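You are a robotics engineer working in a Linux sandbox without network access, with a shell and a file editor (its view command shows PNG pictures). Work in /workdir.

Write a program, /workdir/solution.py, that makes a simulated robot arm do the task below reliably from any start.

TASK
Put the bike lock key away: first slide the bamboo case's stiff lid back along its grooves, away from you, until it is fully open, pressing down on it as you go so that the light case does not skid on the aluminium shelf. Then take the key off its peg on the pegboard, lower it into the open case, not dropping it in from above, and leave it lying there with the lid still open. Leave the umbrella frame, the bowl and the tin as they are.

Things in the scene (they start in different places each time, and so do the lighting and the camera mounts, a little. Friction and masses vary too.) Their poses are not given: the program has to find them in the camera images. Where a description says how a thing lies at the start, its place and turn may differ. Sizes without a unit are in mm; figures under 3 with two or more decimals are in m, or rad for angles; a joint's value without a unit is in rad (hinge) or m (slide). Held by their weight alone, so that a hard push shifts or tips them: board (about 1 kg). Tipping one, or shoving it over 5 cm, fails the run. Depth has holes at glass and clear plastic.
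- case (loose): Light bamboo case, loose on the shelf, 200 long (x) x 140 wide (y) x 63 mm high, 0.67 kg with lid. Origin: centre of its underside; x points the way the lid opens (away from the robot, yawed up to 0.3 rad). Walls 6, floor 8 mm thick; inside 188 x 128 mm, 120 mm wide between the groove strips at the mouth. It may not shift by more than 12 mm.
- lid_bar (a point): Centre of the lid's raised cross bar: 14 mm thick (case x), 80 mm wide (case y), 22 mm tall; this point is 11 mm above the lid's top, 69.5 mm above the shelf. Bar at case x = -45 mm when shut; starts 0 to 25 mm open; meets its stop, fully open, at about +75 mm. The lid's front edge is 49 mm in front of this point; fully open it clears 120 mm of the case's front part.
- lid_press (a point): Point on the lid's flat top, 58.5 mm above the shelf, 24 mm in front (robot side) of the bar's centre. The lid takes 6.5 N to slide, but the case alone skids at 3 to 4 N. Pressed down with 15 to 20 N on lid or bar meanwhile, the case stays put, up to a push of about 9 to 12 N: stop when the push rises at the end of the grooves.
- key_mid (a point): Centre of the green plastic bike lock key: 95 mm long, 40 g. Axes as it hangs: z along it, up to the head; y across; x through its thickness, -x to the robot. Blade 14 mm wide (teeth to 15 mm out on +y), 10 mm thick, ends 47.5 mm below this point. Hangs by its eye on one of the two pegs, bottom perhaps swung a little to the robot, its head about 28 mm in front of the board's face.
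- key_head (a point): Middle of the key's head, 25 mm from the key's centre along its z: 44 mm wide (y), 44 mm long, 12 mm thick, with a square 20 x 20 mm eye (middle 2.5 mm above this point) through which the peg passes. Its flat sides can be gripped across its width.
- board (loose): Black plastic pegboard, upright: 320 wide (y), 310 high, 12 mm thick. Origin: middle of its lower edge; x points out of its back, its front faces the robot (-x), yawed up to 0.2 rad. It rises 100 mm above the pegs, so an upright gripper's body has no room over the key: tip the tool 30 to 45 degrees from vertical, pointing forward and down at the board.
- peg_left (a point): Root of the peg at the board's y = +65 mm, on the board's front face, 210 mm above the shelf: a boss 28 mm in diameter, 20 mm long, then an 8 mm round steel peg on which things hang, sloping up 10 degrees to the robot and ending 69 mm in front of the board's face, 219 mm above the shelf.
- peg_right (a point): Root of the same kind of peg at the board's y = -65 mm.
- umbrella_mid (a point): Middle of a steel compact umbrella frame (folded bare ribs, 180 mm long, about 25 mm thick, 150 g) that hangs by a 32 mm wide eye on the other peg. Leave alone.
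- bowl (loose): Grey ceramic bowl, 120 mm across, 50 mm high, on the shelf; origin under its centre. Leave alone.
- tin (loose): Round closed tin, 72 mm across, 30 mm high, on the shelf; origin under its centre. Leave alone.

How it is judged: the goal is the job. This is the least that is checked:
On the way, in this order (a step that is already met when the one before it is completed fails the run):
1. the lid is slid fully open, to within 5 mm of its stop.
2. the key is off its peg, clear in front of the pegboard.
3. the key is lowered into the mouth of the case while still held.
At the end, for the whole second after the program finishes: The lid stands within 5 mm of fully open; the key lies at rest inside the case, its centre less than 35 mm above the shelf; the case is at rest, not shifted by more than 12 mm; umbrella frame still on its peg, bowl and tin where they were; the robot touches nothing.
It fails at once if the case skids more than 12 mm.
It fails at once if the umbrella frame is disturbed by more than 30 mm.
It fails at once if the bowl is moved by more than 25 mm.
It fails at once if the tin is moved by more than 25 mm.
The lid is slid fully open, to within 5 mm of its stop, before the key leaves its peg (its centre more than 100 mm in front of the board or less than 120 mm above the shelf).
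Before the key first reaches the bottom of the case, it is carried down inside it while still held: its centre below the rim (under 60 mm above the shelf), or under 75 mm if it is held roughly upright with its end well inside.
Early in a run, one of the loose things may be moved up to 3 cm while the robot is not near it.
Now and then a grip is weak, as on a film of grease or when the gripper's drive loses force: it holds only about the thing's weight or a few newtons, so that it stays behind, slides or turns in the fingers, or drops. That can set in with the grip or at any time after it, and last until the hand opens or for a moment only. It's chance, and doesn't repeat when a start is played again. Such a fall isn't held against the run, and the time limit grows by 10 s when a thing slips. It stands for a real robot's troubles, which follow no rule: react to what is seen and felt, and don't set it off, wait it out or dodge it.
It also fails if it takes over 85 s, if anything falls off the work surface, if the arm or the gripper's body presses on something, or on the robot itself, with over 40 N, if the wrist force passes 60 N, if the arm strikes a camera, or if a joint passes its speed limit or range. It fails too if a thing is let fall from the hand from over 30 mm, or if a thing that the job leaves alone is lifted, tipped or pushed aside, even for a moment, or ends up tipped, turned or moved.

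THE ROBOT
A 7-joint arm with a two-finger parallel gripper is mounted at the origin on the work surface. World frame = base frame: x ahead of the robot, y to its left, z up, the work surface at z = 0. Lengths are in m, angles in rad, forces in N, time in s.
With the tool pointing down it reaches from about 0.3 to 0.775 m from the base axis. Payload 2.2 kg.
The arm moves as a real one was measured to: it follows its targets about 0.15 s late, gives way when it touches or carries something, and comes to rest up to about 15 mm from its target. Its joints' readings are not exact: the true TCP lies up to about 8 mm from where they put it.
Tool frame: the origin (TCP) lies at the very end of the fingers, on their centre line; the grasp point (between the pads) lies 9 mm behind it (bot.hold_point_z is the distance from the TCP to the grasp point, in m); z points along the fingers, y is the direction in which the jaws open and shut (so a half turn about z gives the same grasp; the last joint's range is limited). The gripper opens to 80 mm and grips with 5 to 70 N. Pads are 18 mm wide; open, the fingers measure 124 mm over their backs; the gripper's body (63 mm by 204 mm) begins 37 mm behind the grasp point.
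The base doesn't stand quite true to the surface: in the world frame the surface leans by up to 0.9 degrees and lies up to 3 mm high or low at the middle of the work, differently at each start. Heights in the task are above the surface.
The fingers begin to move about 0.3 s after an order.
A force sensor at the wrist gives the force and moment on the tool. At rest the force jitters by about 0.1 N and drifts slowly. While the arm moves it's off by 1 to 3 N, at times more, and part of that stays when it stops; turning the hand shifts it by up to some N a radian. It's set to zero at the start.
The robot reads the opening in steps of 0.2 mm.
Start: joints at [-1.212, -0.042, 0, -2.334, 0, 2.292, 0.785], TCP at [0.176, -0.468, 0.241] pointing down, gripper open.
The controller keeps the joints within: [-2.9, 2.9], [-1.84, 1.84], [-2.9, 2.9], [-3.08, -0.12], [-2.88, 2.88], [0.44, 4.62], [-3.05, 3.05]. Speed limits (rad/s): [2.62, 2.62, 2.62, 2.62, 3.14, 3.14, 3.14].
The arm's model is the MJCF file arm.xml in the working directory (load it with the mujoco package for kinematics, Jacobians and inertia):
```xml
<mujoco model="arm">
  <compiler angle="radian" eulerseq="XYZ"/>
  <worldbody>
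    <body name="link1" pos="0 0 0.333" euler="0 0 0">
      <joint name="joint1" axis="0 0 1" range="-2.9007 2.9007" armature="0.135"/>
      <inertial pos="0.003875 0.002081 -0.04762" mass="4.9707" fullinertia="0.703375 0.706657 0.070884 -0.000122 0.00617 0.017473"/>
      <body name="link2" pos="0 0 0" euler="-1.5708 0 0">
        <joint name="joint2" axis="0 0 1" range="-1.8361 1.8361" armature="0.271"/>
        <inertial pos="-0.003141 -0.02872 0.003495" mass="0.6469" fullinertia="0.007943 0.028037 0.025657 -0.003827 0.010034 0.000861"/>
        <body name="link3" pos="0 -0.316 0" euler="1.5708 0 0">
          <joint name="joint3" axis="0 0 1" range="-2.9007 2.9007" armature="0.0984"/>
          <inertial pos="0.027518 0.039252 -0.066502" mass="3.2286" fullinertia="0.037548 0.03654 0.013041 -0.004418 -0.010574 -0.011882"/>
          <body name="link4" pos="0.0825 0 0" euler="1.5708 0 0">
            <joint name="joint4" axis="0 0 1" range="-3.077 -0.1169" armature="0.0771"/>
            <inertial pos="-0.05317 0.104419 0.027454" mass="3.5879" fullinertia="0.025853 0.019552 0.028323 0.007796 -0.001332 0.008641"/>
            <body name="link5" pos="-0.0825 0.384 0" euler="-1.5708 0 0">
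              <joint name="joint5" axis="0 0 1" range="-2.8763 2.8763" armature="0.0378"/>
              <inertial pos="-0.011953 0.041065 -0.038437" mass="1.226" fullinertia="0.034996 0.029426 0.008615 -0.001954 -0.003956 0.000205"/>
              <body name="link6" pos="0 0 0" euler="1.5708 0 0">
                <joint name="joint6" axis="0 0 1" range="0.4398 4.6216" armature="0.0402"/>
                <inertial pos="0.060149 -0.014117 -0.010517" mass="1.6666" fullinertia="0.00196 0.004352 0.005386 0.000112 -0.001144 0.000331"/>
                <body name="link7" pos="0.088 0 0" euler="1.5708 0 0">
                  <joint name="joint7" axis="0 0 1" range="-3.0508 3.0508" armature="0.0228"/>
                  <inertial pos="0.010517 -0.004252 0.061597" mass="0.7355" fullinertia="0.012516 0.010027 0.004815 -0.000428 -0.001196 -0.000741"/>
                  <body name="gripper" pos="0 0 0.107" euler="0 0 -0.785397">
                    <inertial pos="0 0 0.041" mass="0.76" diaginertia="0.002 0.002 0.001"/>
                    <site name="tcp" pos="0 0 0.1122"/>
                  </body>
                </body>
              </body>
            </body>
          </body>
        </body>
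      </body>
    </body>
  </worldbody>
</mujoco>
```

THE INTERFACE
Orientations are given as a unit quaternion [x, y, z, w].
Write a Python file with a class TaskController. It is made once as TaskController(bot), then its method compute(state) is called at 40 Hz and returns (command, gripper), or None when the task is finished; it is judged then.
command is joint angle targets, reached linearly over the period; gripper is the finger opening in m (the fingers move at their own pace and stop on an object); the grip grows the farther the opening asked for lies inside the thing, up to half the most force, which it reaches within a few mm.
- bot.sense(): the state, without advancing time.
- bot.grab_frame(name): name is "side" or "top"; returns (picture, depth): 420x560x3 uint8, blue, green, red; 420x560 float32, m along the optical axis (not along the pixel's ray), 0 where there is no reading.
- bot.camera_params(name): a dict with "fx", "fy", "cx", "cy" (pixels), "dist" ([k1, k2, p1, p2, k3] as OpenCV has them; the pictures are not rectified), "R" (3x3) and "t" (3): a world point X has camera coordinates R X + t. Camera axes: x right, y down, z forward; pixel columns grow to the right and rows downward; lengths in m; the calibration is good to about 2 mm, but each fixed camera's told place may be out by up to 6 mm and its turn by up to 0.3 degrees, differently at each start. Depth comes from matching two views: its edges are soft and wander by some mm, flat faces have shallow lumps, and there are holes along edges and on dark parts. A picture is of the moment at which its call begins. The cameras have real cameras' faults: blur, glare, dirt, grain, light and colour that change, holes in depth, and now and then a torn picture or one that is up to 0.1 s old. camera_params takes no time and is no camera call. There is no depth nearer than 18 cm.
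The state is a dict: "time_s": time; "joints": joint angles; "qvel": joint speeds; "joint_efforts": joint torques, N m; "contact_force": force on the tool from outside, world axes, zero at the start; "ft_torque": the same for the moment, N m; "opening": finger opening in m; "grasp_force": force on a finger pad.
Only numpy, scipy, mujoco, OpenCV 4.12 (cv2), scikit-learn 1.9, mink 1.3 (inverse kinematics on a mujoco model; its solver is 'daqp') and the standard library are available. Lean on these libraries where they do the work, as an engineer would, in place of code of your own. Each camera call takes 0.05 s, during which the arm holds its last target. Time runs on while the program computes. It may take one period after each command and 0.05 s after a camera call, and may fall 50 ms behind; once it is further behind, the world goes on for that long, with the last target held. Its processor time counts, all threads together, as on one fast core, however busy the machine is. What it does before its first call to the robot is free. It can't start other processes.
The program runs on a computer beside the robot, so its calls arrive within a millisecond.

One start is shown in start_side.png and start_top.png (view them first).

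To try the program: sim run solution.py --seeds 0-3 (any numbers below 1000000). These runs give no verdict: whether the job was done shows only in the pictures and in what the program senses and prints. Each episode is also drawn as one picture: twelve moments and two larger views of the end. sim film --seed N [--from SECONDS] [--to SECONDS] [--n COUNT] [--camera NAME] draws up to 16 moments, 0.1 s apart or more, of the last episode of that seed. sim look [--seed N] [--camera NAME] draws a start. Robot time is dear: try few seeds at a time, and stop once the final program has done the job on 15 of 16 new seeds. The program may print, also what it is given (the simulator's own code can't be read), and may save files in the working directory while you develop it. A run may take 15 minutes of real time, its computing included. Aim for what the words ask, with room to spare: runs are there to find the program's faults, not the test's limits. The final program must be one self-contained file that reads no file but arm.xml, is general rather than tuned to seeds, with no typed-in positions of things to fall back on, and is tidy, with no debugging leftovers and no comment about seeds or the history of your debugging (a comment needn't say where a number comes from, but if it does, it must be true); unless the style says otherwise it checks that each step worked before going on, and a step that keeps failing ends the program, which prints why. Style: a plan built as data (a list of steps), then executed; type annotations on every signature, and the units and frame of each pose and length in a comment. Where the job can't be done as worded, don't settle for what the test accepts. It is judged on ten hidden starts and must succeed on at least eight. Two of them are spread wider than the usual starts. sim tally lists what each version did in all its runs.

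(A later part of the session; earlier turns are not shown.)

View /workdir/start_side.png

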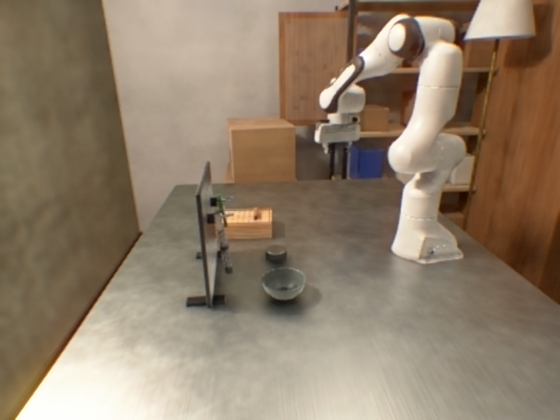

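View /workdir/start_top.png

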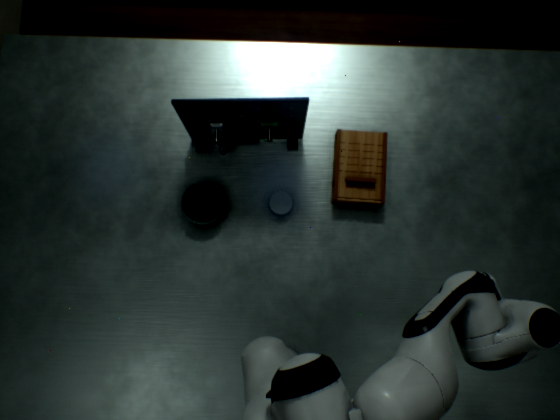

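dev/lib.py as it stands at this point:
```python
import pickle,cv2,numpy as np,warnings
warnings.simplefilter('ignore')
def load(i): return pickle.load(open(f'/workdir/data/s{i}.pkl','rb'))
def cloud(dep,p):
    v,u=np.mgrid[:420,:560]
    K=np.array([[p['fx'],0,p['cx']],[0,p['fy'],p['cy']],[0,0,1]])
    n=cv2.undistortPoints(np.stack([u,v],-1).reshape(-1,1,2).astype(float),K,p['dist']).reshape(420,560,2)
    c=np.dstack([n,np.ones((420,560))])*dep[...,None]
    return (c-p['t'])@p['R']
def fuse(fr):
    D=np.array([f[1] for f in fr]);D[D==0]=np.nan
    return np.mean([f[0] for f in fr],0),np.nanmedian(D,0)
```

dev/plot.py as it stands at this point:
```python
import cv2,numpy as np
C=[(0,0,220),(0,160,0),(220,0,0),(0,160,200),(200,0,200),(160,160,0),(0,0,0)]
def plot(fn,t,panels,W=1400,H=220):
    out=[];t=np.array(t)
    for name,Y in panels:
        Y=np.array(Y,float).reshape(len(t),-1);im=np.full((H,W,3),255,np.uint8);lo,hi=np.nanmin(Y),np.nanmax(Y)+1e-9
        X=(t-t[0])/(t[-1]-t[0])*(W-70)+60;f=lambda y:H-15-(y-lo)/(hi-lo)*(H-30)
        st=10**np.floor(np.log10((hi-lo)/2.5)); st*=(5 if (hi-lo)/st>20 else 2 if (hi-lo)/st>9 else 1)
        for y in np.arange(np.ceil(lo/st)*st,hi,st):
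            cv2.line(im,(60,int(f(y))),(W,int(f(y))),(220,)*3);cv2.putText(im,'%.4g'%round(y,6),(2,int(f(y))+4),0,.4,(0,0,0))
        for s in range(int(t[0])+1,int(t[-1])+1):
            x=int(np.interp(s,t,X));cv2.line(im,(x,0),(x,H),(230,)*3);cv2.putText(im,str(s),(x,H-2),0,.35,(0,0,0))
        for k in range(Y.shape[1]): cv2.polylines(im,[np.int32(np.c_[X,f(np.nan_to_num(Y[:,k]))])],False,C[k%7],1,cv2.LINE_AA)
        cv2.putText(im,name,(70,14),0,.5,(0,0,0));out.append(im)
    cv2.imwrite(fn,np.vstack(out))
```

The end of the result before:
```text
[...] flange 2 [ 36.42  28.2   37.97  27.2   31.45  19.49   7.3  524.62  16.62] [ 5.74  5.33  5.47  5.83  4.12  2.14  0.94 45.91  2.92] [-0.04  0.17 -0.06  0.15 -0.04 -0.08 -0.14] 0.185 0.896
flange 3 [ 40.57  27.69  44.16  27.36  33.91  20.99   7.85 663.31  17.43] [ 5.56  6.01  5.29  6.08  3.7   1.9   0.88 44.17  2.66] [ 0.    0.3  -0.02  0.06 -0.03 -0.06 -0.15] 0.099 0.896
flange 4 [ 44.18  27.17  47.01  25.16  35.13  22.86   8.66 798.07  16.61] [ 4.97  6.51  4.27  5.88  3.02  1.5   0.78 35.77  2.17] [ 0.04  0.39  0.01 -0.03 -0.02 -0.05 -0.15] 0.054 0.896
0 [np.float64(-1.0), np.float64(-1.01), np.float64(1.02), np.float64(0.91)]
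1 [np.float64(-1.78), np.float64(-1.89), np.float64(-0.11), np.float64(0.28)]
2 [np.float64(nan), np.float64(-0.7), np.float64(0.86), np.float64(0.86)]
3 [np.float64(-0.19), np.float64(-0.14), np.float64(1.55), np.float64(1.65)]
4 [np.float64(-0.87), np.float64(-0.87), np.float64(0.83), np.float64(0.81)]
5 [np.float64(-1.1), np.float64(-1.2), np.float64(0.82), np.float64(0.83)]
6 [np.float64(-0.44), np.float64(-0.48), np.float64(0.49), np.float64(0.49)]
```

```bash
cd /workdir; python - <<'E'
import sys;sys.path.insert(0,'dev')
from lib import *
rows=[]
for e in (0,1):
  log,shots=pickle.load(open(f'data/e1_{e}.pkl','rb'))
  for k in (2,4):
    d=shots[k];P,R=d['fk'];ims=[np.full((400,w,3),255,np.uint8) for w in (350,660,660)]
    for im in ims:
        for g in range(0,700,25): cv2.line(im,(g+(im.shape[1]//2)%25,0),(g+(im.shape[1]//2)%25,400),(225,)*3);cv2.line(im,(0,g),(700,g),(225,)*3)
        cv2.line(im,(im.shape[1]//2,0),(im.shape[1]//2,400),(0,0,0))
    for cam,col in(('top',(0,0,220)),('side',(220,0,0))):
        _,dep=fuse(d[cam]);X=((cloud(dep,d[cam+'_p'])-P)@R).reshape(-1,3)*1e3
        X=X[(abs(X[:,0])<65)&(abs(X[:,1])<130)&(X[:,2]<15)&(X[:,2]>-135)]
        for x,y,z in X:
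            if abs(y)>35: cv2.circle(ims[0],(int(175+x*2.5),int(50-z*2.5)),1,col,-1)
            cv2.circle(ims[1],(int(330+y*2.5),int(50-z*2.5)),1,col,-1)
            if z>-110: cv2.circle(ims[2],(int(330+y*2.5),int(200-x*2.5)),1,col,-1)
    rows.append(np.hstack(ims))
cv2.imwrite('dev/a.png',np.vstack(rows))
E
```

View /workdir/dev/a.png

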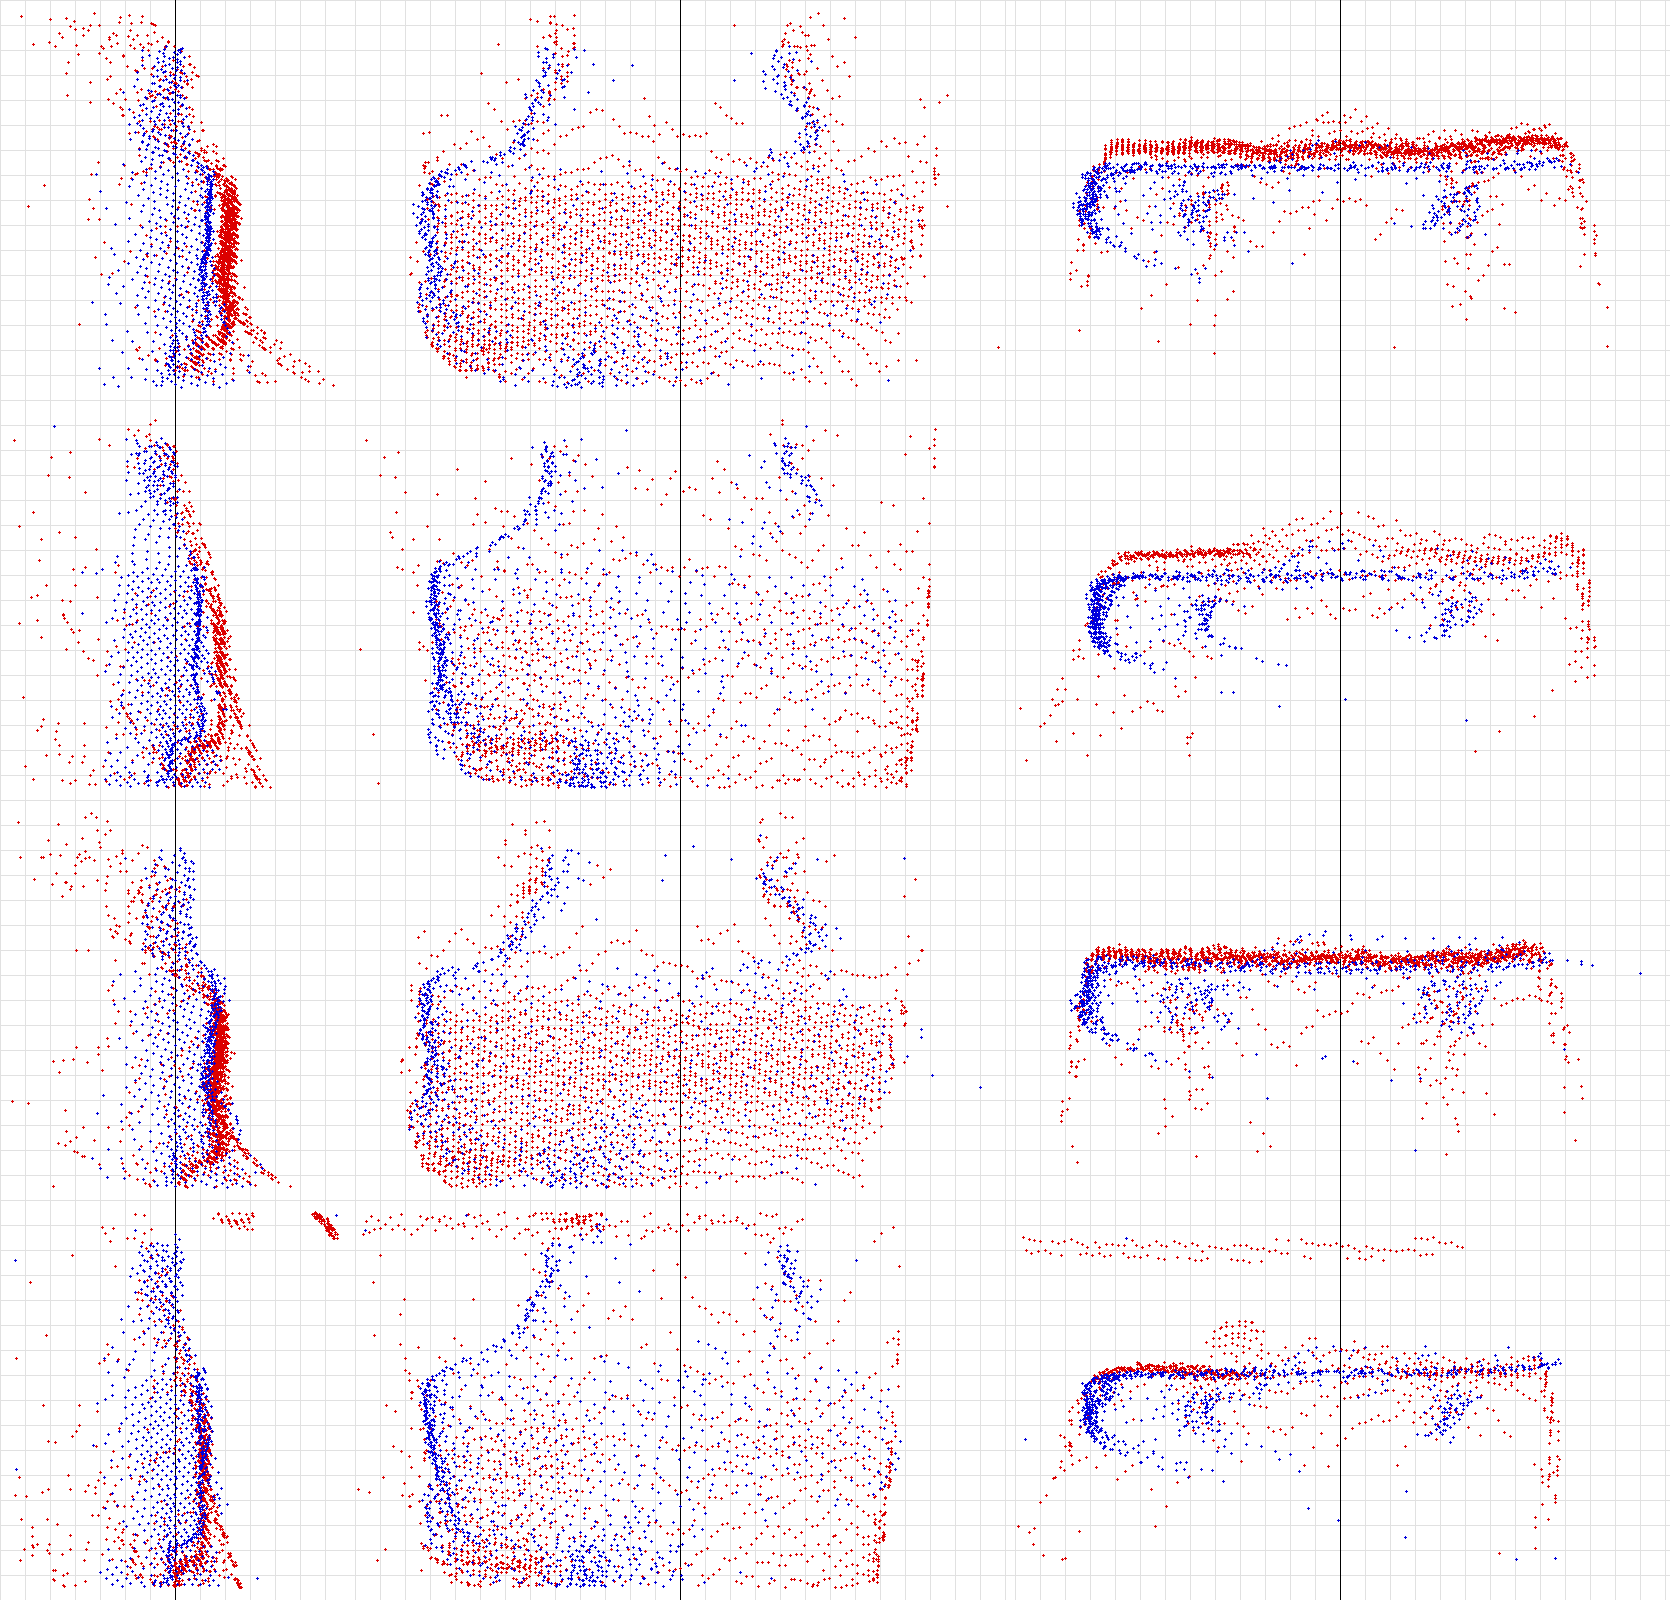

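```bash
cd /workdir; cat > dev/vis.py <<'E'
from __future__ import annotations
from dataclasses import dataclass
import cv2, numpy as np
from scipy.optimize import least_squares
from scipy.special import expit
from scipy.spatial.transform import Rotation
from lib import *
def rot_z(a): return Rotation.from_euler('z',a).as_matrix()
def shelf_plane(P):
    X=P[::5,::5].reshape(-1,3); X=X[(X[:,0]>.25)&(X[:,0]<.8)&(abs(X[:,1])<.5)&(abs(X[:,2])<.04)]
    A=np.c_[X[:,:2],np.ones(len(X))]
    return least_squares(lambda c:A@c-X[:,2],np.zeros(3),jac=lambda c:A,loss='cauchy',f_scale=.003).x
def level(P,c):
    n=np.array([-c[0],-c[1],1]);n/=np.linalg.norm(n);R=Rotation.align_vectors([n],[[0,0,1]])[0].as_matrix()
    return (P-[0,0,c[2]])@R
def band(v,lo,hi,s=.0022): return expit((v-lo)/s)-expit((v-hi)/s)
def case_h(X,w):
    x,y=((X[:,:2]-w[:2])@rot_z(w[2])[:2,:2]).T;b=w[3]
    return (.061*band(x,-.1,.1)*band(y,-.07,.07)-.053*band(x,-.094,b-.049)*band(y,-.061,.061)
      +.0585*band(x,.1,b+.145)*band(y,-.063,.063)+.02*band(x,b-.007,b+.007)*band(y,-.04,.04))
def find_case(P):
    m=((P[...,2]>.04)&(P[...,2]<.1)&(P[...,0]>.2)&(P[...,0]<.9)).astype(np.uint8)
    m=cv2.morphologyEx(m,cv2.MORPH_OPEN,np.ones((3,3)))
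    n,lab,st,_=cv2.connectedComponentsWithStats(m);k=1+np.argmax(st[1:,4])
    X=P[lab==k];box=cv2.boxPoints(cv2.minAreaRect(X[:,:2].astype(np.float32)))
    e=box[1]-box[0];yaw=(np.arctan2(e[1],e[0])+np.pi/4)%(np.pi/2)-np.pi/4
    L=X@rot_z(yaw);c=np.array([np.percentile(L[:,0],.5)+.1,np.mean(np.percentile(L[:,1],[1,99])),0])
    b=np.median(L[L[:,2]>np.percentile(L[:,2],97.5),0])-c[0]
    w=np.r_[(rot_z(yaw)@c)[:2],yaw,b]
    A=P.reshape(-1,3);L=A@rot_z(yaw)-c;A=A[(L[:,0]>-.115)&(L[:,0]<b+.16)&(abs(L[:,1])<.085)&(L[:,2]<.1)]
    r=least_squares(lambda w:case_h(A,w)-A[:,2],w,loss='soft_l1',f_scale=.005,x_scale=[1,1,10,1])
    return r.x,w,np.sqrt(np.mean(r.fun**2))
def find_board(P):
    m=((P[...,2]>.1)&(P[...,2]<.33)&(P[...,0]>.45)&(P[...,0]<.9)&(abs(P[...,1])<.5)).astype(np.uint8)
    n,lab,st,_=cv2.connectedComponentsWithStats(m);k=1+np.argmax(st[1:,4])
    X=P[lab==k];X=X[X[:,2]<.285]
    A=np.c_[X[:,1],np.ones(len(X))]
    r=least_squares(lambda c:A@c-X[:,0],[0,np.median(X[:,0])],jac=lambda c:A,loss='cauchy',f_scale=.002)
    yaw=-np.arctan(r.x[0]);L=X@rot_z(yaw);x=r.x[1]*np.cos(yaw);L=L[abs(L[:,0]-x)<.006]
    lo,hi=np.percentile(L[:,1],[1,99])
    return np.r_[(rot_z(yaw)@[x,(lo+hi)/2,0])[:2],yaw],hi-lo
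E
python - <<'E'
import sys,time;sys.path.insert(0,'dev')
from vis import *
np.set_printoptions(precision=4,suppress=True,linewidth=170)
ims=[];ks=[]
for i in range(12):
    d=load(i);im,dep=fuse(d['top']);p=d['top_p'];P0=cloud(dep,p);c=shelf_plane(P0);P=level(P0,c)
    t=time.time();w,w0,r=find_case(P);b,wd=find_board(P);print(i,c,w,w-w0,round(r,4),b,round(wd,3),round(time.time()-t,2))
    n=np.array([-c[0],-c[1],1]);R=Rotation.align_vectors([n/np.linalg.norm(n)],[[0,0,1]])[0].as_matrix()
    def proj(X):
        X=np.array(X,float)@R.T+[0,0,c[2]];C=X@p['R'].T+p['t'];return C[:,:2]/C[:,2:]*[p['fx'],p['fy']]+[p['cx'],p['cy']]
    g=cv2.resize(np.uint8((im/255)**.6*255),None,fx=4,fy=4,interpolation=cv2.INTER_CUBIC)
    def poly(X,w): cv2.polylines(g,[np.int32(proj(np.array(X)@rot_z(w[2]).T+[w[0],w[1],0])*4+2)],True,(255,0,255),1)
    rect=lambda a,b,y,z:[[a,-y,z],[a,y,z],[b,y,z],[b,-y,z]]
    poly(rect(-.1,.1,.07,.063),w);poly(rect(w[3]-.007,w[3]+.007,.04,.0805),w);poly(rect(w[3]-.049,w[3]+.145,.06,.0585),w)
    poly(rect(0,.012,.16,.31),b)
    for s in(-1,1): poly([[-.028,s*.065+a,z] for a,z in((-.022,.229),(.022,.229),(.022,.185),(-.022,.185))],b);poly([[0,s*.065,.21],[-.069,s*.065,.219]],b)
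    u,v=np.int32(proj([[w[0],w[1],.06]])[0]*4);ims.append(g[v-200:v+200,u-180:u+180])
    u,v=np.int32(proj([[b[0],b[1],.25]])[0]*4);ks.append(g[v-100:v+170,u-290:u+290])
cv2.imwrite('dev/a.png',np.vstack([np.hstack(ims[i*4:i*4+4]) for i in range(3)]))
cv2.imwrite('dev/b.png',np.vstack([np.hstack(ks[i*3:i*3+3]) for i in range(4)]))
E
```

View /workdir/dev/a.png

View /workdir/dev/b.png

```text
0 [-0.0015  0.0097  0.0076] [ 0.4551 -0.1525 -0.2934 -0.0225] [-0.006   0.0015  0.0001  0.0077] 0.0064 [0.6166 0.2578 0.0145] 0.306 0.09
1 [-0.0143  0.0046  0.0112] [ 0.4643 -0.2522  0.2557 -0.0381] [-0.0037 -0.0004  0.0076  0.0083] 0.0074 [0.547  0.1884 0.0231] 0.304 0.09
2 [0.0058 0.011  0.0021] [ 0.4518 -0.2058 -0.2564 -0.0282] [-0.0043  0.001  -0.0013  0.006 ] 0.0065 [ 0.5453  0.1204 -0.0902] 0.309 0.07
3 [ 0.0127  0.001  -0.005 ] [ 0.4099 -0.3162  0.0712 -0.0432] [-0.0025 -0.0004 -0.0055  0.0034] 0.0075 [0.4959 0.2758 0.0907] 0.304 0.08
4 [-0.0114 -0.0027  0.0055] [ 0.59   -0.2676 -0.2726 -0.0281] [-0.0027  0.0006 -0.0166  0.0081] 0.0085 [0.6056 0.2855 0.1477] 0.306 0.08
5 [-0.0003  0.0141  0.0016] [ 0.5445 -0.2497 -0.1288 -0.0436] [ 0.0016  0.0006  0.0038 -0.0046] 0.0091 [ 0.6521  0.1083 -0.1703] 0.3 0.1
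6 [-0.0115 -0.0012  0.0119] [ 0.5112 -0.2722 -0.0635 -0.02  ] [-0.0037  0.0005  0.0119  0.0061] 0.0089 [0.6422 0.202  0.0734] 0.307 0.09
7 [ 0.0099  0.0105 -0.0002] [ 0.4771 -0.127  -0.1571 -0.0381] [-0.0029 -0.0003 -0.0179  0.0065] 0.0064 [0.6417 0.1372 0.1236] 0.307 0.09
8 [-0.0065 -0.0005  0.0078] [ 0.4883 -0.2623  0.1858 -0.0254] [-0.0087 -0.0022 -0.012   0.0121] 0.0081 [ 0.5799  0.2538 -0.1547] 0.306 0.08
9 [-0.0106 -0.0058  0.0058] [ 0.4861 -0.1197  0.1613 -0.0245] [-0.0048 -0.001  -0.001   0.0078] 0.007 [ 0.6236  0.2865 -0.1973] 0.312 0.08
10 [-0.0119  0.0101 -0.0006] [ 0.4931 -0.3008 -0.1978 -0.031 ] [-0.0035  0.0018  0.0094  0.0059] 0.0083 [ 0.6133  0.2103 -0.0351] 0.305 0.1
11 [ 0.0015 -0.0064 -0.0065] [ 0.5456 -0.2821 -0.2976 -0.0419] [ 0.0011  0.0009 -0.0034 -0.0036] 0.0086 [0.6329 0.1498 0.1781] 0.303 0.09
```

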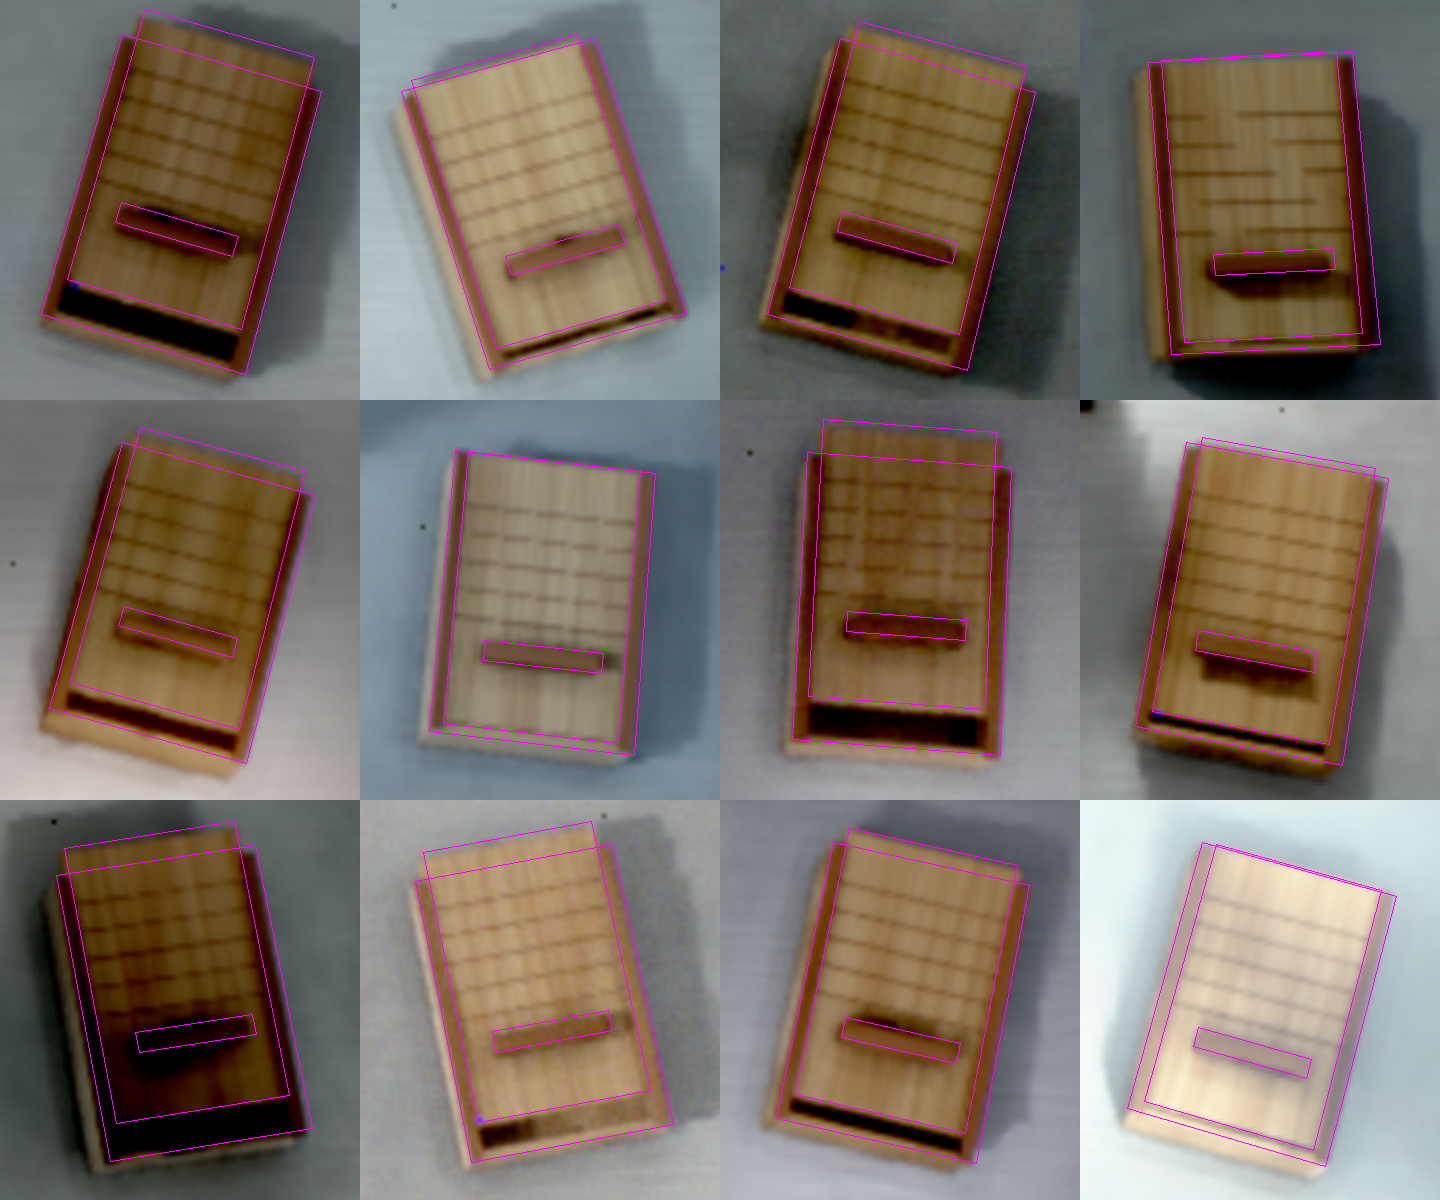

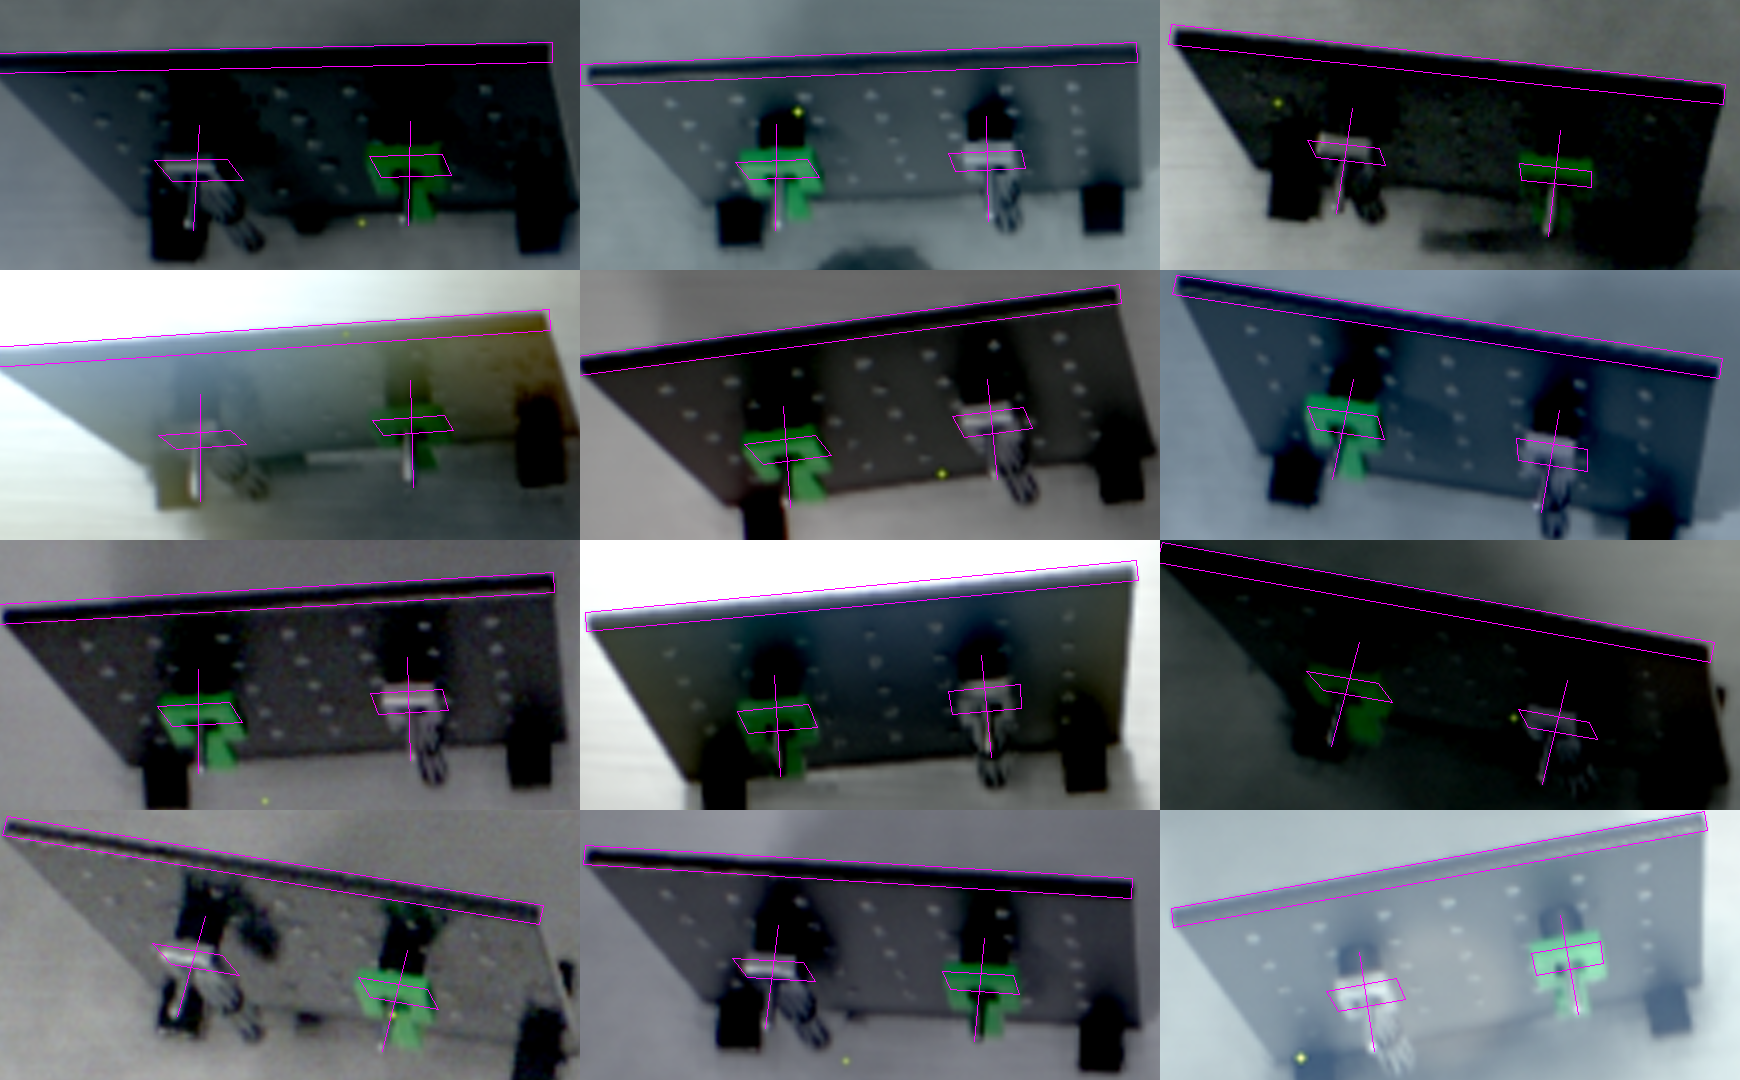

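```bash
cd /workdir; cat > dev/p0_head.py <<'E'
"""Put the bike lock key away: slide the case open, take the key off its peg, lay it inside.

Units are m, rad, N and s throughout. Frames:
  base   the robot's base, with the TCP where the joint readings put it.
  shelf  the world as the top camera sees it, levelled so that z is the height above the shelf.
  tool   origin at the TCP, z along the fingers, y along the jaws' travel.
  case   origin under the case's centre, x the way the lid opens, z up.
  board  origin on the shelf under the middle of the board's FRONT FACE, x into the board, z up.
  key    origin at the key's centre, z towards its head, y across it, x through it.
Looking at the hand ties the shelf frame to the base frame near each place of work.
"""
from __future__ import annotations

import itertools
from collections import deque
from dataclasses import dataclass
from typing import Any, Callable, Generator, Optional

import cv2
import mink
import mujoco
import numpy as np
from scipy.optimize import least_squares
from scipy.spatial.transform import Rotation
from scipy.special import expit

Array = np.ndarray
Motion = Generator[None, None, Any]  # yields once per control period

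DT = 0.025  # s, control period
UP = np.array([0.0, 0.0, 1.0])


class StepFailed(Exception):
    """A step did not have its effect; the message says why."""


# ------------------------------------------------------------------ geometry

@dataclass(frozen=True)
class Pose:
    """A frame in its parent frame: origin p (m) and axes R (columns)."""
    p: Array
    R: Array

    def __matmul__(self, child: Pose) -> Pose:
        return Pose(self.to_parent(child.p), self.R @ child.R)

    def to_parent(self, points: Any) -> Array:
        return np.asarray(points) @ self.R.T + self.p

    def to_local(self, points: Any) -> Array:
        return (np.asarray(points) - self.p) @ self.R

    def inverse(self) -> Pose:
        return Pose(-self.p @ self.R, self.R.T)

    def shifted(self, offset: Any) -> Pose:
        """The same axes, moved by offset (m, parent frame)."""
        return Pose(self.p + offset, self.R)

    @property
    def yaw(self) -> float:
        return float(np.arctan2(self.R[1, 0], self.R[0, 0]))


def turn(axis: str, angle: float) -> Array:
    return Rotation.from_euler(axis, angle).as_matrix()


def upright(x: float, y: float, yaw: float) -> Pose:
    """A frame standing on the shelf at (x, y) (m), turned by yaw (rad)."""
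    return Pose(np.array([x, y, 0.0]), turn("z", yaw))


def tool_pose(tcp: Any, yaw: float = 0.0, tilt: float = 0.0) -> Pose:
    """The tool at tcp (m), pointing down and tipped forward by tilt towards the heading yaw (rad)."""
    return Pose(np.asarray(tcp, float), turn("z", yaw) @ turn("y", -tilt) @ turn("x", np.pi))


def smooth(u: float) -> float:
    """Minimum-jerk progress for the share u of a move's duration."""
    return u ** 3 * (10 - 15 * u + 6 * u * u)


E
cat > dev/p1_arm.py <<'E'
# ------------------------------------------------------------------ the arm

# The arm's servo, identified from its joint efforts: a joint spring and damper, another pair
# acting on the flange (3 linear, 3 angular), Coulomb friction and a delay.
JOINT_STIFFNESS = np.array([40.0, 30, 50, 25, 35, 25, 10])  # N m/rad
JOINT_DAMPING = np.array([4.0, 6, 5, 5, 3, 2, 1])  # N m s/rad
FLANGE_STIFFNESS = np.repeat([750.0, 15.0], 3)  # N/m, N m/rad
FLANGE_DAMPING = np.repeat([37.0, 2.0], 3)  # N s/m, N m s/rad
JOINT_FRICTION = np.array([1.0, 0.9, 0.8, 0.85, 0.85, 1.0, 0.48])  # N m
SERVO_DELAY = 4  # control periods
JOINT_LOW = np.array([-2.9, -1.84, -2.9, -3.08, -2.88, 0.44, -3.05]) + 0.04  # rad
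JOINT_HIGH = np.array([2.9, 1.84, 2.9, -0.12, 2.88, 4.62, 3.05]) - 0.04  # rad
MAX_JOINT_SPEED = 1.7  # rad/s, for the reference


class Arm:
    """Kinematics, a tracking loop around the compliant servo, and moves. Poses: tool in base."""

    def __init__(self) -> None:
        self.model = mujoco.MjModel.from_xml_path("arm.xml")
        self.model.jnt_range[:] = np.c_[JOINT_LOW, JOINT_HIGH]
        self.data = mujoco.MjData(self.model)
        self.config = mink.Configuration(self.model)
        self.reach = mink.FrameTask("tcp", "site", position_cost=1.0, orientation_cost=0.3)
        self.posture = mink.PostureTask(self.model, cost=0.002 * np.array([1, 1, 2, 1, 1.5, 1, 0.3]))
        self.limits = [mink.ConfigurationLimit(self.model)]
        self.state: dict[str, Any] = {}
        self.reference = np.zeros(7)  # rad, where the joints should be
        self.past: deque[Array] = deque(maxlen=SERVO_DELAY + 1)  # recent references
        self.trim = np.zeros(7)  # N m, integral action
        self.stiff = True  # False: no error feedback, so the arm gives way in contact
        self.push = np.zeros(3)  # N, base frame, to be exerted at the TCP
        self.jaws = 0.08  # m, opening asked for
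        self.forces: deque[Array] = deque(maxlen=40)  # N, base frame, recent wrist readings

    def sense(self, state: dict[str, Any]) -> None:
        if not self.state:
            self.reference = np.array(state["joints"])
            self.past.extend([self.reference] * self.past.maxlen)
        self.state = state
        self.forces.append(np.array(state["contact_force"]))

    def force(self, periods: int = 3) -> Array:
        """Wrist force (N, base frame), averaged over the last periods."""
        return np.mean(list(self.forces)[-periods:], axis=0)

    def pose_at(self, joints: Array) -> Pose:
        self.data.qpos[:] = joints
        mujoco.mj_kinematics(self.model, self.data)
        return Pose(self.data.site_xpos[0].copy(), self.data.site_xmat[0].reshape(3, 3).copy())

    @property
    def pose(self) -> Pose:
        return self.pose_at(self.state["joints"])

    @property
    def target(self) -> Pose:
        return self.pose_at(self.reference)

    def command(self) -> Array:
        """Joint targets (rad) that make the servo exert what following the reference takes."""
        speed = (self.reference - self.past[-1]) / DT
        error = self.past[1] - self.state["joints"]
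        self.past.append(self.reference)
        self.pose_at(self.state["joints"])
        mujoco.mj_comPos(self.model, self.data)
        flange, tcp = np.zeros((6, 7)), np.zeros((3, 7))
        mujoco.mj_jacBody(self.model, self.data, flange[:3], flange[3:], self.model.body("gripper").id)
        mujoco.mj_jacSite(self.model, self.data, tcp, None, 0)
        stiffness = np.diag(JOINT_STIFFNESS) + flange.T * FLANGE_STIFFNESS @ flange
        damping = np.diag(JOINT_DAMPING) + flange.T * FLANGE_DAMPING @ flange
        urge = speed / 0.01
        if self.stiff:
            urge = urge + error / 0.008
            if np.abs(speed).max() < 0.3:
                self.trim = np.clip(self.trim + 2.0 * DT * stiffness @ error, -2.0, 2.0)
        torque = damping @ speed + 0.8 * JOINT_FRICTION * np.tanh(urge) + self.trim + tcp.T @ self.push
        return np.clip(self.reference + np.linalg.solve(stiffness, torque), JOINT_LOW, JOINT_HIGH)

    def solve(self, goal: Pose, near: Array, iterations: int, damping: float) -> Array:
        """Joint angles (rad) for goal that stay close to near."""
        self.config.update(near)
        self.posture.set_target(near)
        self.reach.set_target(mink.SE3.from_rotation_and_translation(mink.SO3.from_matrix(goal.R), goal.p))
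        for _ in range(iterations):
            step = mink.solve_ik(self.config, [self.reach, self.posture], 1.0, "daqp", damping, limits=self.limits)
            self.config.integrate_inplace(step, 1.0)
        return self.config.q.copy()

    def joints_for(self, goal: Pose) -> Array:
        """Joint angles (rad) for goal with the elbow up and the wrist nearly in the arm's plane."""
        bearing = np.arctan2(goal.p[1], goal.p[0])
        lean = np.arcsin(np.clip(goal.R[:2, 2] @ [np.cos(bearing), np.sin(bearing)], -1, 1))
        heading = np.arctan2(goal.R[0, 1], -goal.R[1, 1])
        twist = (bearing - heading + np.pi) % (2 * np.pi) - np.pi
        near = np.array([bearing, 0.2, 0.0, -2.4, 0.0, 2.6 + lean, np.pi / 4 + twist])
        joints = self.solve(goal, np.clip(near, JOINT_LOW, JOINT_HIGH), 25, 2e-4)
        joints = self.solve(goal, joints, 4, 1e-6)
        reached = self.pose_at(joints)
        if np.linalg.norm(reached.p - goal.p) > 0.002 or np.abs(reached.R - goal.R).max() > 0.02:
            raise StepFailed(f"the arm cannot reach {goal.p.round(3)}")
        return joints

    def aim(self, goal: Pose) -> None:
        """Set this period's reference to goal, which is close to the last one."""
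        step = self.solve(goal, self.reference, 2, 1e-6) - self.reference
        self.reference = self.reference + step / max(1.0, np.abs(step).max() / (MAX_JOINT_SPEED * DT))

    def wait(self, seconds: float) -> Motion:
        for _ in range(round(seconds / DT)):
            yield

    def swing(self, goal: Pose, speed: float = 0.3) -> Motion:
        """Go to goal in joint space, which is safe near the wrist's singularity. speed: mean, m/s."""
        start, end = self.reference, self.joints_for(goal)
        seconds = max(0.7, np.linalg.norm(goal.p - self.target.p) / speed,
                      2.2 * np.abs(end - start).max() / MAX_JOINT_SPEED)
        for u in np.linspace(0, 1, round(seconds / DT) + 1)[1:]:
            self.reference = start + smooth(u) * (end - start)
            yield

    def line(self, goal: Pose, speed: float, until: Callable[[], bool] = bool) -> Motion:
        """Go straight to goal at the mean speed (m/s); return True if until() cut the move short."""
        start = self.target
        twist = Rotation.from_matrix(goal.R @ start.R.T).as_rotvec()
        seconds = max(0.35, np.linalg.norm(goal.p - start.p) / speed, np.linalg.norm(twist) / 0.6)
        for u in np.linspace(0, 1, round(seconds / DT) + 1)[1:]:
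            s = smooth(u)
            self.aim(Pose(start.p + s * (goal.p - start.p), Rotation.from_rotvec(s * twist).as_matrix() @ start.R))
            yield
            if until():
                return True
        return False

    def settle(self, tolerance: float = 0.001) -> Motion:
        """Wait, for at most 1.5 s, until the TCP rests within tolerance (m) of its target."""
        yield from self.wait(0.2)
        for _ in range(52):
            if np.linalg.norm(self.pose.p - self.target.p) < tolerance and np.abs(self.state["qvel"]).max() < 0.02:
                return
            yield


E
cat > dev/fake.py <<'E'
import sys;sys.path.insert(0,'dev')
exec(open('dev/p0_head.py').read()+open('dev/p1_arm.py').read())
from plot import plot
np.set_printoptions(precision=2,suppress=True,linewidth=170)
def run(gen,arm):
    m=mujoco.MjModel.from_xml_path('arm.xml');m.opt.timestep=.001;m.dof_frictionloss[:]=JOINT_FRICTION;m.dof_solimp[:,:2]=.999;m.dof_solref[:]=[.004,1];d=mujoco.MjData(m)
    d.qpos[:]=[-1.212,-.042,0,-2.334,0,2.292,.785];mujoco.mj_forward(m,d);H=deque([d.qpos.copy()]*75,maxlen=75);last=d.qpos.copy();L=[];J=np.zeros((6,7))
    while True:
        arm.sense(dict(joints=d.qpos.copy(),qvel=d.qvel.copy(),contact_force=np.zeros(3)))
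        if next(gen,1)==1: break
        u=arm.command();L.append((d.time,(arm.pose.p-arm.pose_at(arm.past[0]).p)*1e3,d.qpos-arm.past[0],d.qvel.copy(),arm.trim.copy()))
        for k in range(25):
            H.append(last+(u-last)*(k+1)/25);mujoco.mj_jacBody(m,d,J[:3],J[3:],8)
            d.qfrc_applied[:]=d.qfrc_bias-[0,-.95,0,.7,0,-.17,0]+(np.diag(JOINT_STIFFNESS)+J.T*FLANGE_STIFFNESS@J)@(H[0]-d.qpos)-(np.diag(JOINT_DAMPING)+J.T*FLANGE_DAMPING@J)@d.qvel
            mujoco.mj_step(m,d)
        last=u
    t,*Y=zip(*L);plot('dev/a.png',t,[('mm',np.clip(Y[0],-5,5)),('qerr',np.clip(Y[1],-.03,.03)),('v',Y[2]),('trim',Y[3])])
a=Arm()
def g():
    yield from a.swing(tool_pose([.42,-.2,.25],-.44,.9));yield from a.wait(1.5)
    yield from a.swing(tool_pose([.45,-.25,.12],.2,0));yield from a.wait(1)
    yield from a.line(tool_pose([.45,-.25,.06],.2,0),.04);yield from a.wait(1)
    yield from a.swing(tool_pose([.5,.3,.25],-.15,.65));yield from a.wait(1)
    yield from a.line(tool_pose([.57,.29,.21],-.15,.65),.06);yield from a.wait(1.5)
    yield from a.line(tool_pose([.57,.29,.216],-.15,.65),.02);yield from a.wait(.3)
    yield from a.line(tool_pose([.5,.30,.228],-.15,.65),.03);yield from a.wait(1.5)
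run(g(),a)
import time
for x in(.44,.52,.6,.68):
  for y in(0,.2,.38):
    for yaw in(-.25,.25):
        t=time.time();G=tool_pose([x-.1*np.cos(yaw),y-.1*np.sin(yaw),.25],yaw,.65)
        try:q=a.joints_for(G)
        except StepFailed as e: print(e);continue
        t=time.time()-t;a.reference=q;mx=0
        for _ in a.line(tool_pose([x,y,.21],yaw,.65),.06): mx=max(mx,abs(a.reference-q).max())
        print(x,y,yaw,q,round(mx,2),round(t,3))
E
python dev/fake.py
```

View /workdir/dev/a.png

```text
0.44 0 -0.25 [-0.98 -0.85  0.77 -2.87 -1.9   3.7   2.98] 0.83 0.005
0.44 0 0.25 [ 0.97 -0.84 -0.76 -2.87  1.91  3.69 -1.42] 0.62 0.004
0.44 0.2 -0.25 [ 0.83 -0.44 -0.14 -2.8  -1.08  2.49  2.59] 0.32 0.004
0.44 0.2 0.25 [ 0.28 -0.57  0.03 -3.04 -0.89  3.11  1.73] 1.19 0.004
0.44 0.38 -0.25 [ 1.32 -0.01 -0.31 -2.35 -0.91  2.32  2.71] 0.21 0.004
0.44 0.38 0.25 [ 0.78 -0.19  0.01 -2.62 -1.16  2.8   2.36] 0.33 0.005
0.52 0 -0.25 [-0.41 -0.48  0.5  -2.97 -0.29  3.17  1.43] 1.16 0.004
0.52 0 0.25 [ 0.41 -0.48 -0.5  -2.97  0.29  3.17  0.14] 1.16 0.004
0.52 0.2 -0.25 [ 0.77 -0.23 -0.22 -2.62 -1.14  2.59  2.53] 0.3 0.004
0.52 0.2 0.25 [ 0.03 -0.32  0.42 -2.89  0.05  3.24  0.96] 1.87 0.004
0.52 0.38 -0.25 [ 1.25  0.12 -0.38 -2.21 -0.88  2.42  2.57] 0.21 0.004
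0.52 0.38 0.25 [ 0.95 -0.03 -0.3  -2.45 -1.15  2.87  2.25] 0.32 0.005
0.6 0 -0.25 [-0.34 -0.17  0.28 -2.63 -1.12  3.06  2.08] 0.37 0.004
0.6 0 0.25 [ 0.34 -0.17 -0.28 -2.63  1.12  3.06 -0.5 ] 0.37 0.004
0.6 0.2 -0.25 [ 0.84 -0.03 -0.39 -2.42 -1.1   2.68  2.42] 0.3 0.005
0.6 0.2 0.25 [-0.31 -0.09  0.57 -2.64 -0.45  3.22  1.27] 0.95 0.004
0.6 0.38 -0.25 [ 1.2   0.27 -0.46 -2.05 -0.77  2.51  2.4 ] 0.23 0.003
0.6 0.38 0.25 [ 1.41  0.18 -0.85 -2.31 -0.71  3.02  1.83] 0.47 0.005
0.68 0 -0.25 [ 0.53  0.06 -0.58 -2.39 -1.    3.02  1.97] 0.45 0.005
0.68 0 0.25 [-0.53  0.06  0.58 -2.39  1.    3.02 -0.4 ] 0.45 0.004
0.68 0.2 -0.25 [ 0.88  0.18 -0.51 -2.21 -0.9   2.77  2.21] 0.29 0.004
0.68 0.2 0.25 [ 0.45  0.11 -0.18 -2.41 -0.17  3.17  0.98] 0.36 0.004
0.68 0.38 -0.25 [ 1.07  0.44 -0.44 -1.83 -0.62  2.54  2.21] 0.26 0.004
0.68 0.38 0.25 [ 1.05  0.33 -0.54 -2.12 -0.32  3.02  1.43] 0.38 0.004
```

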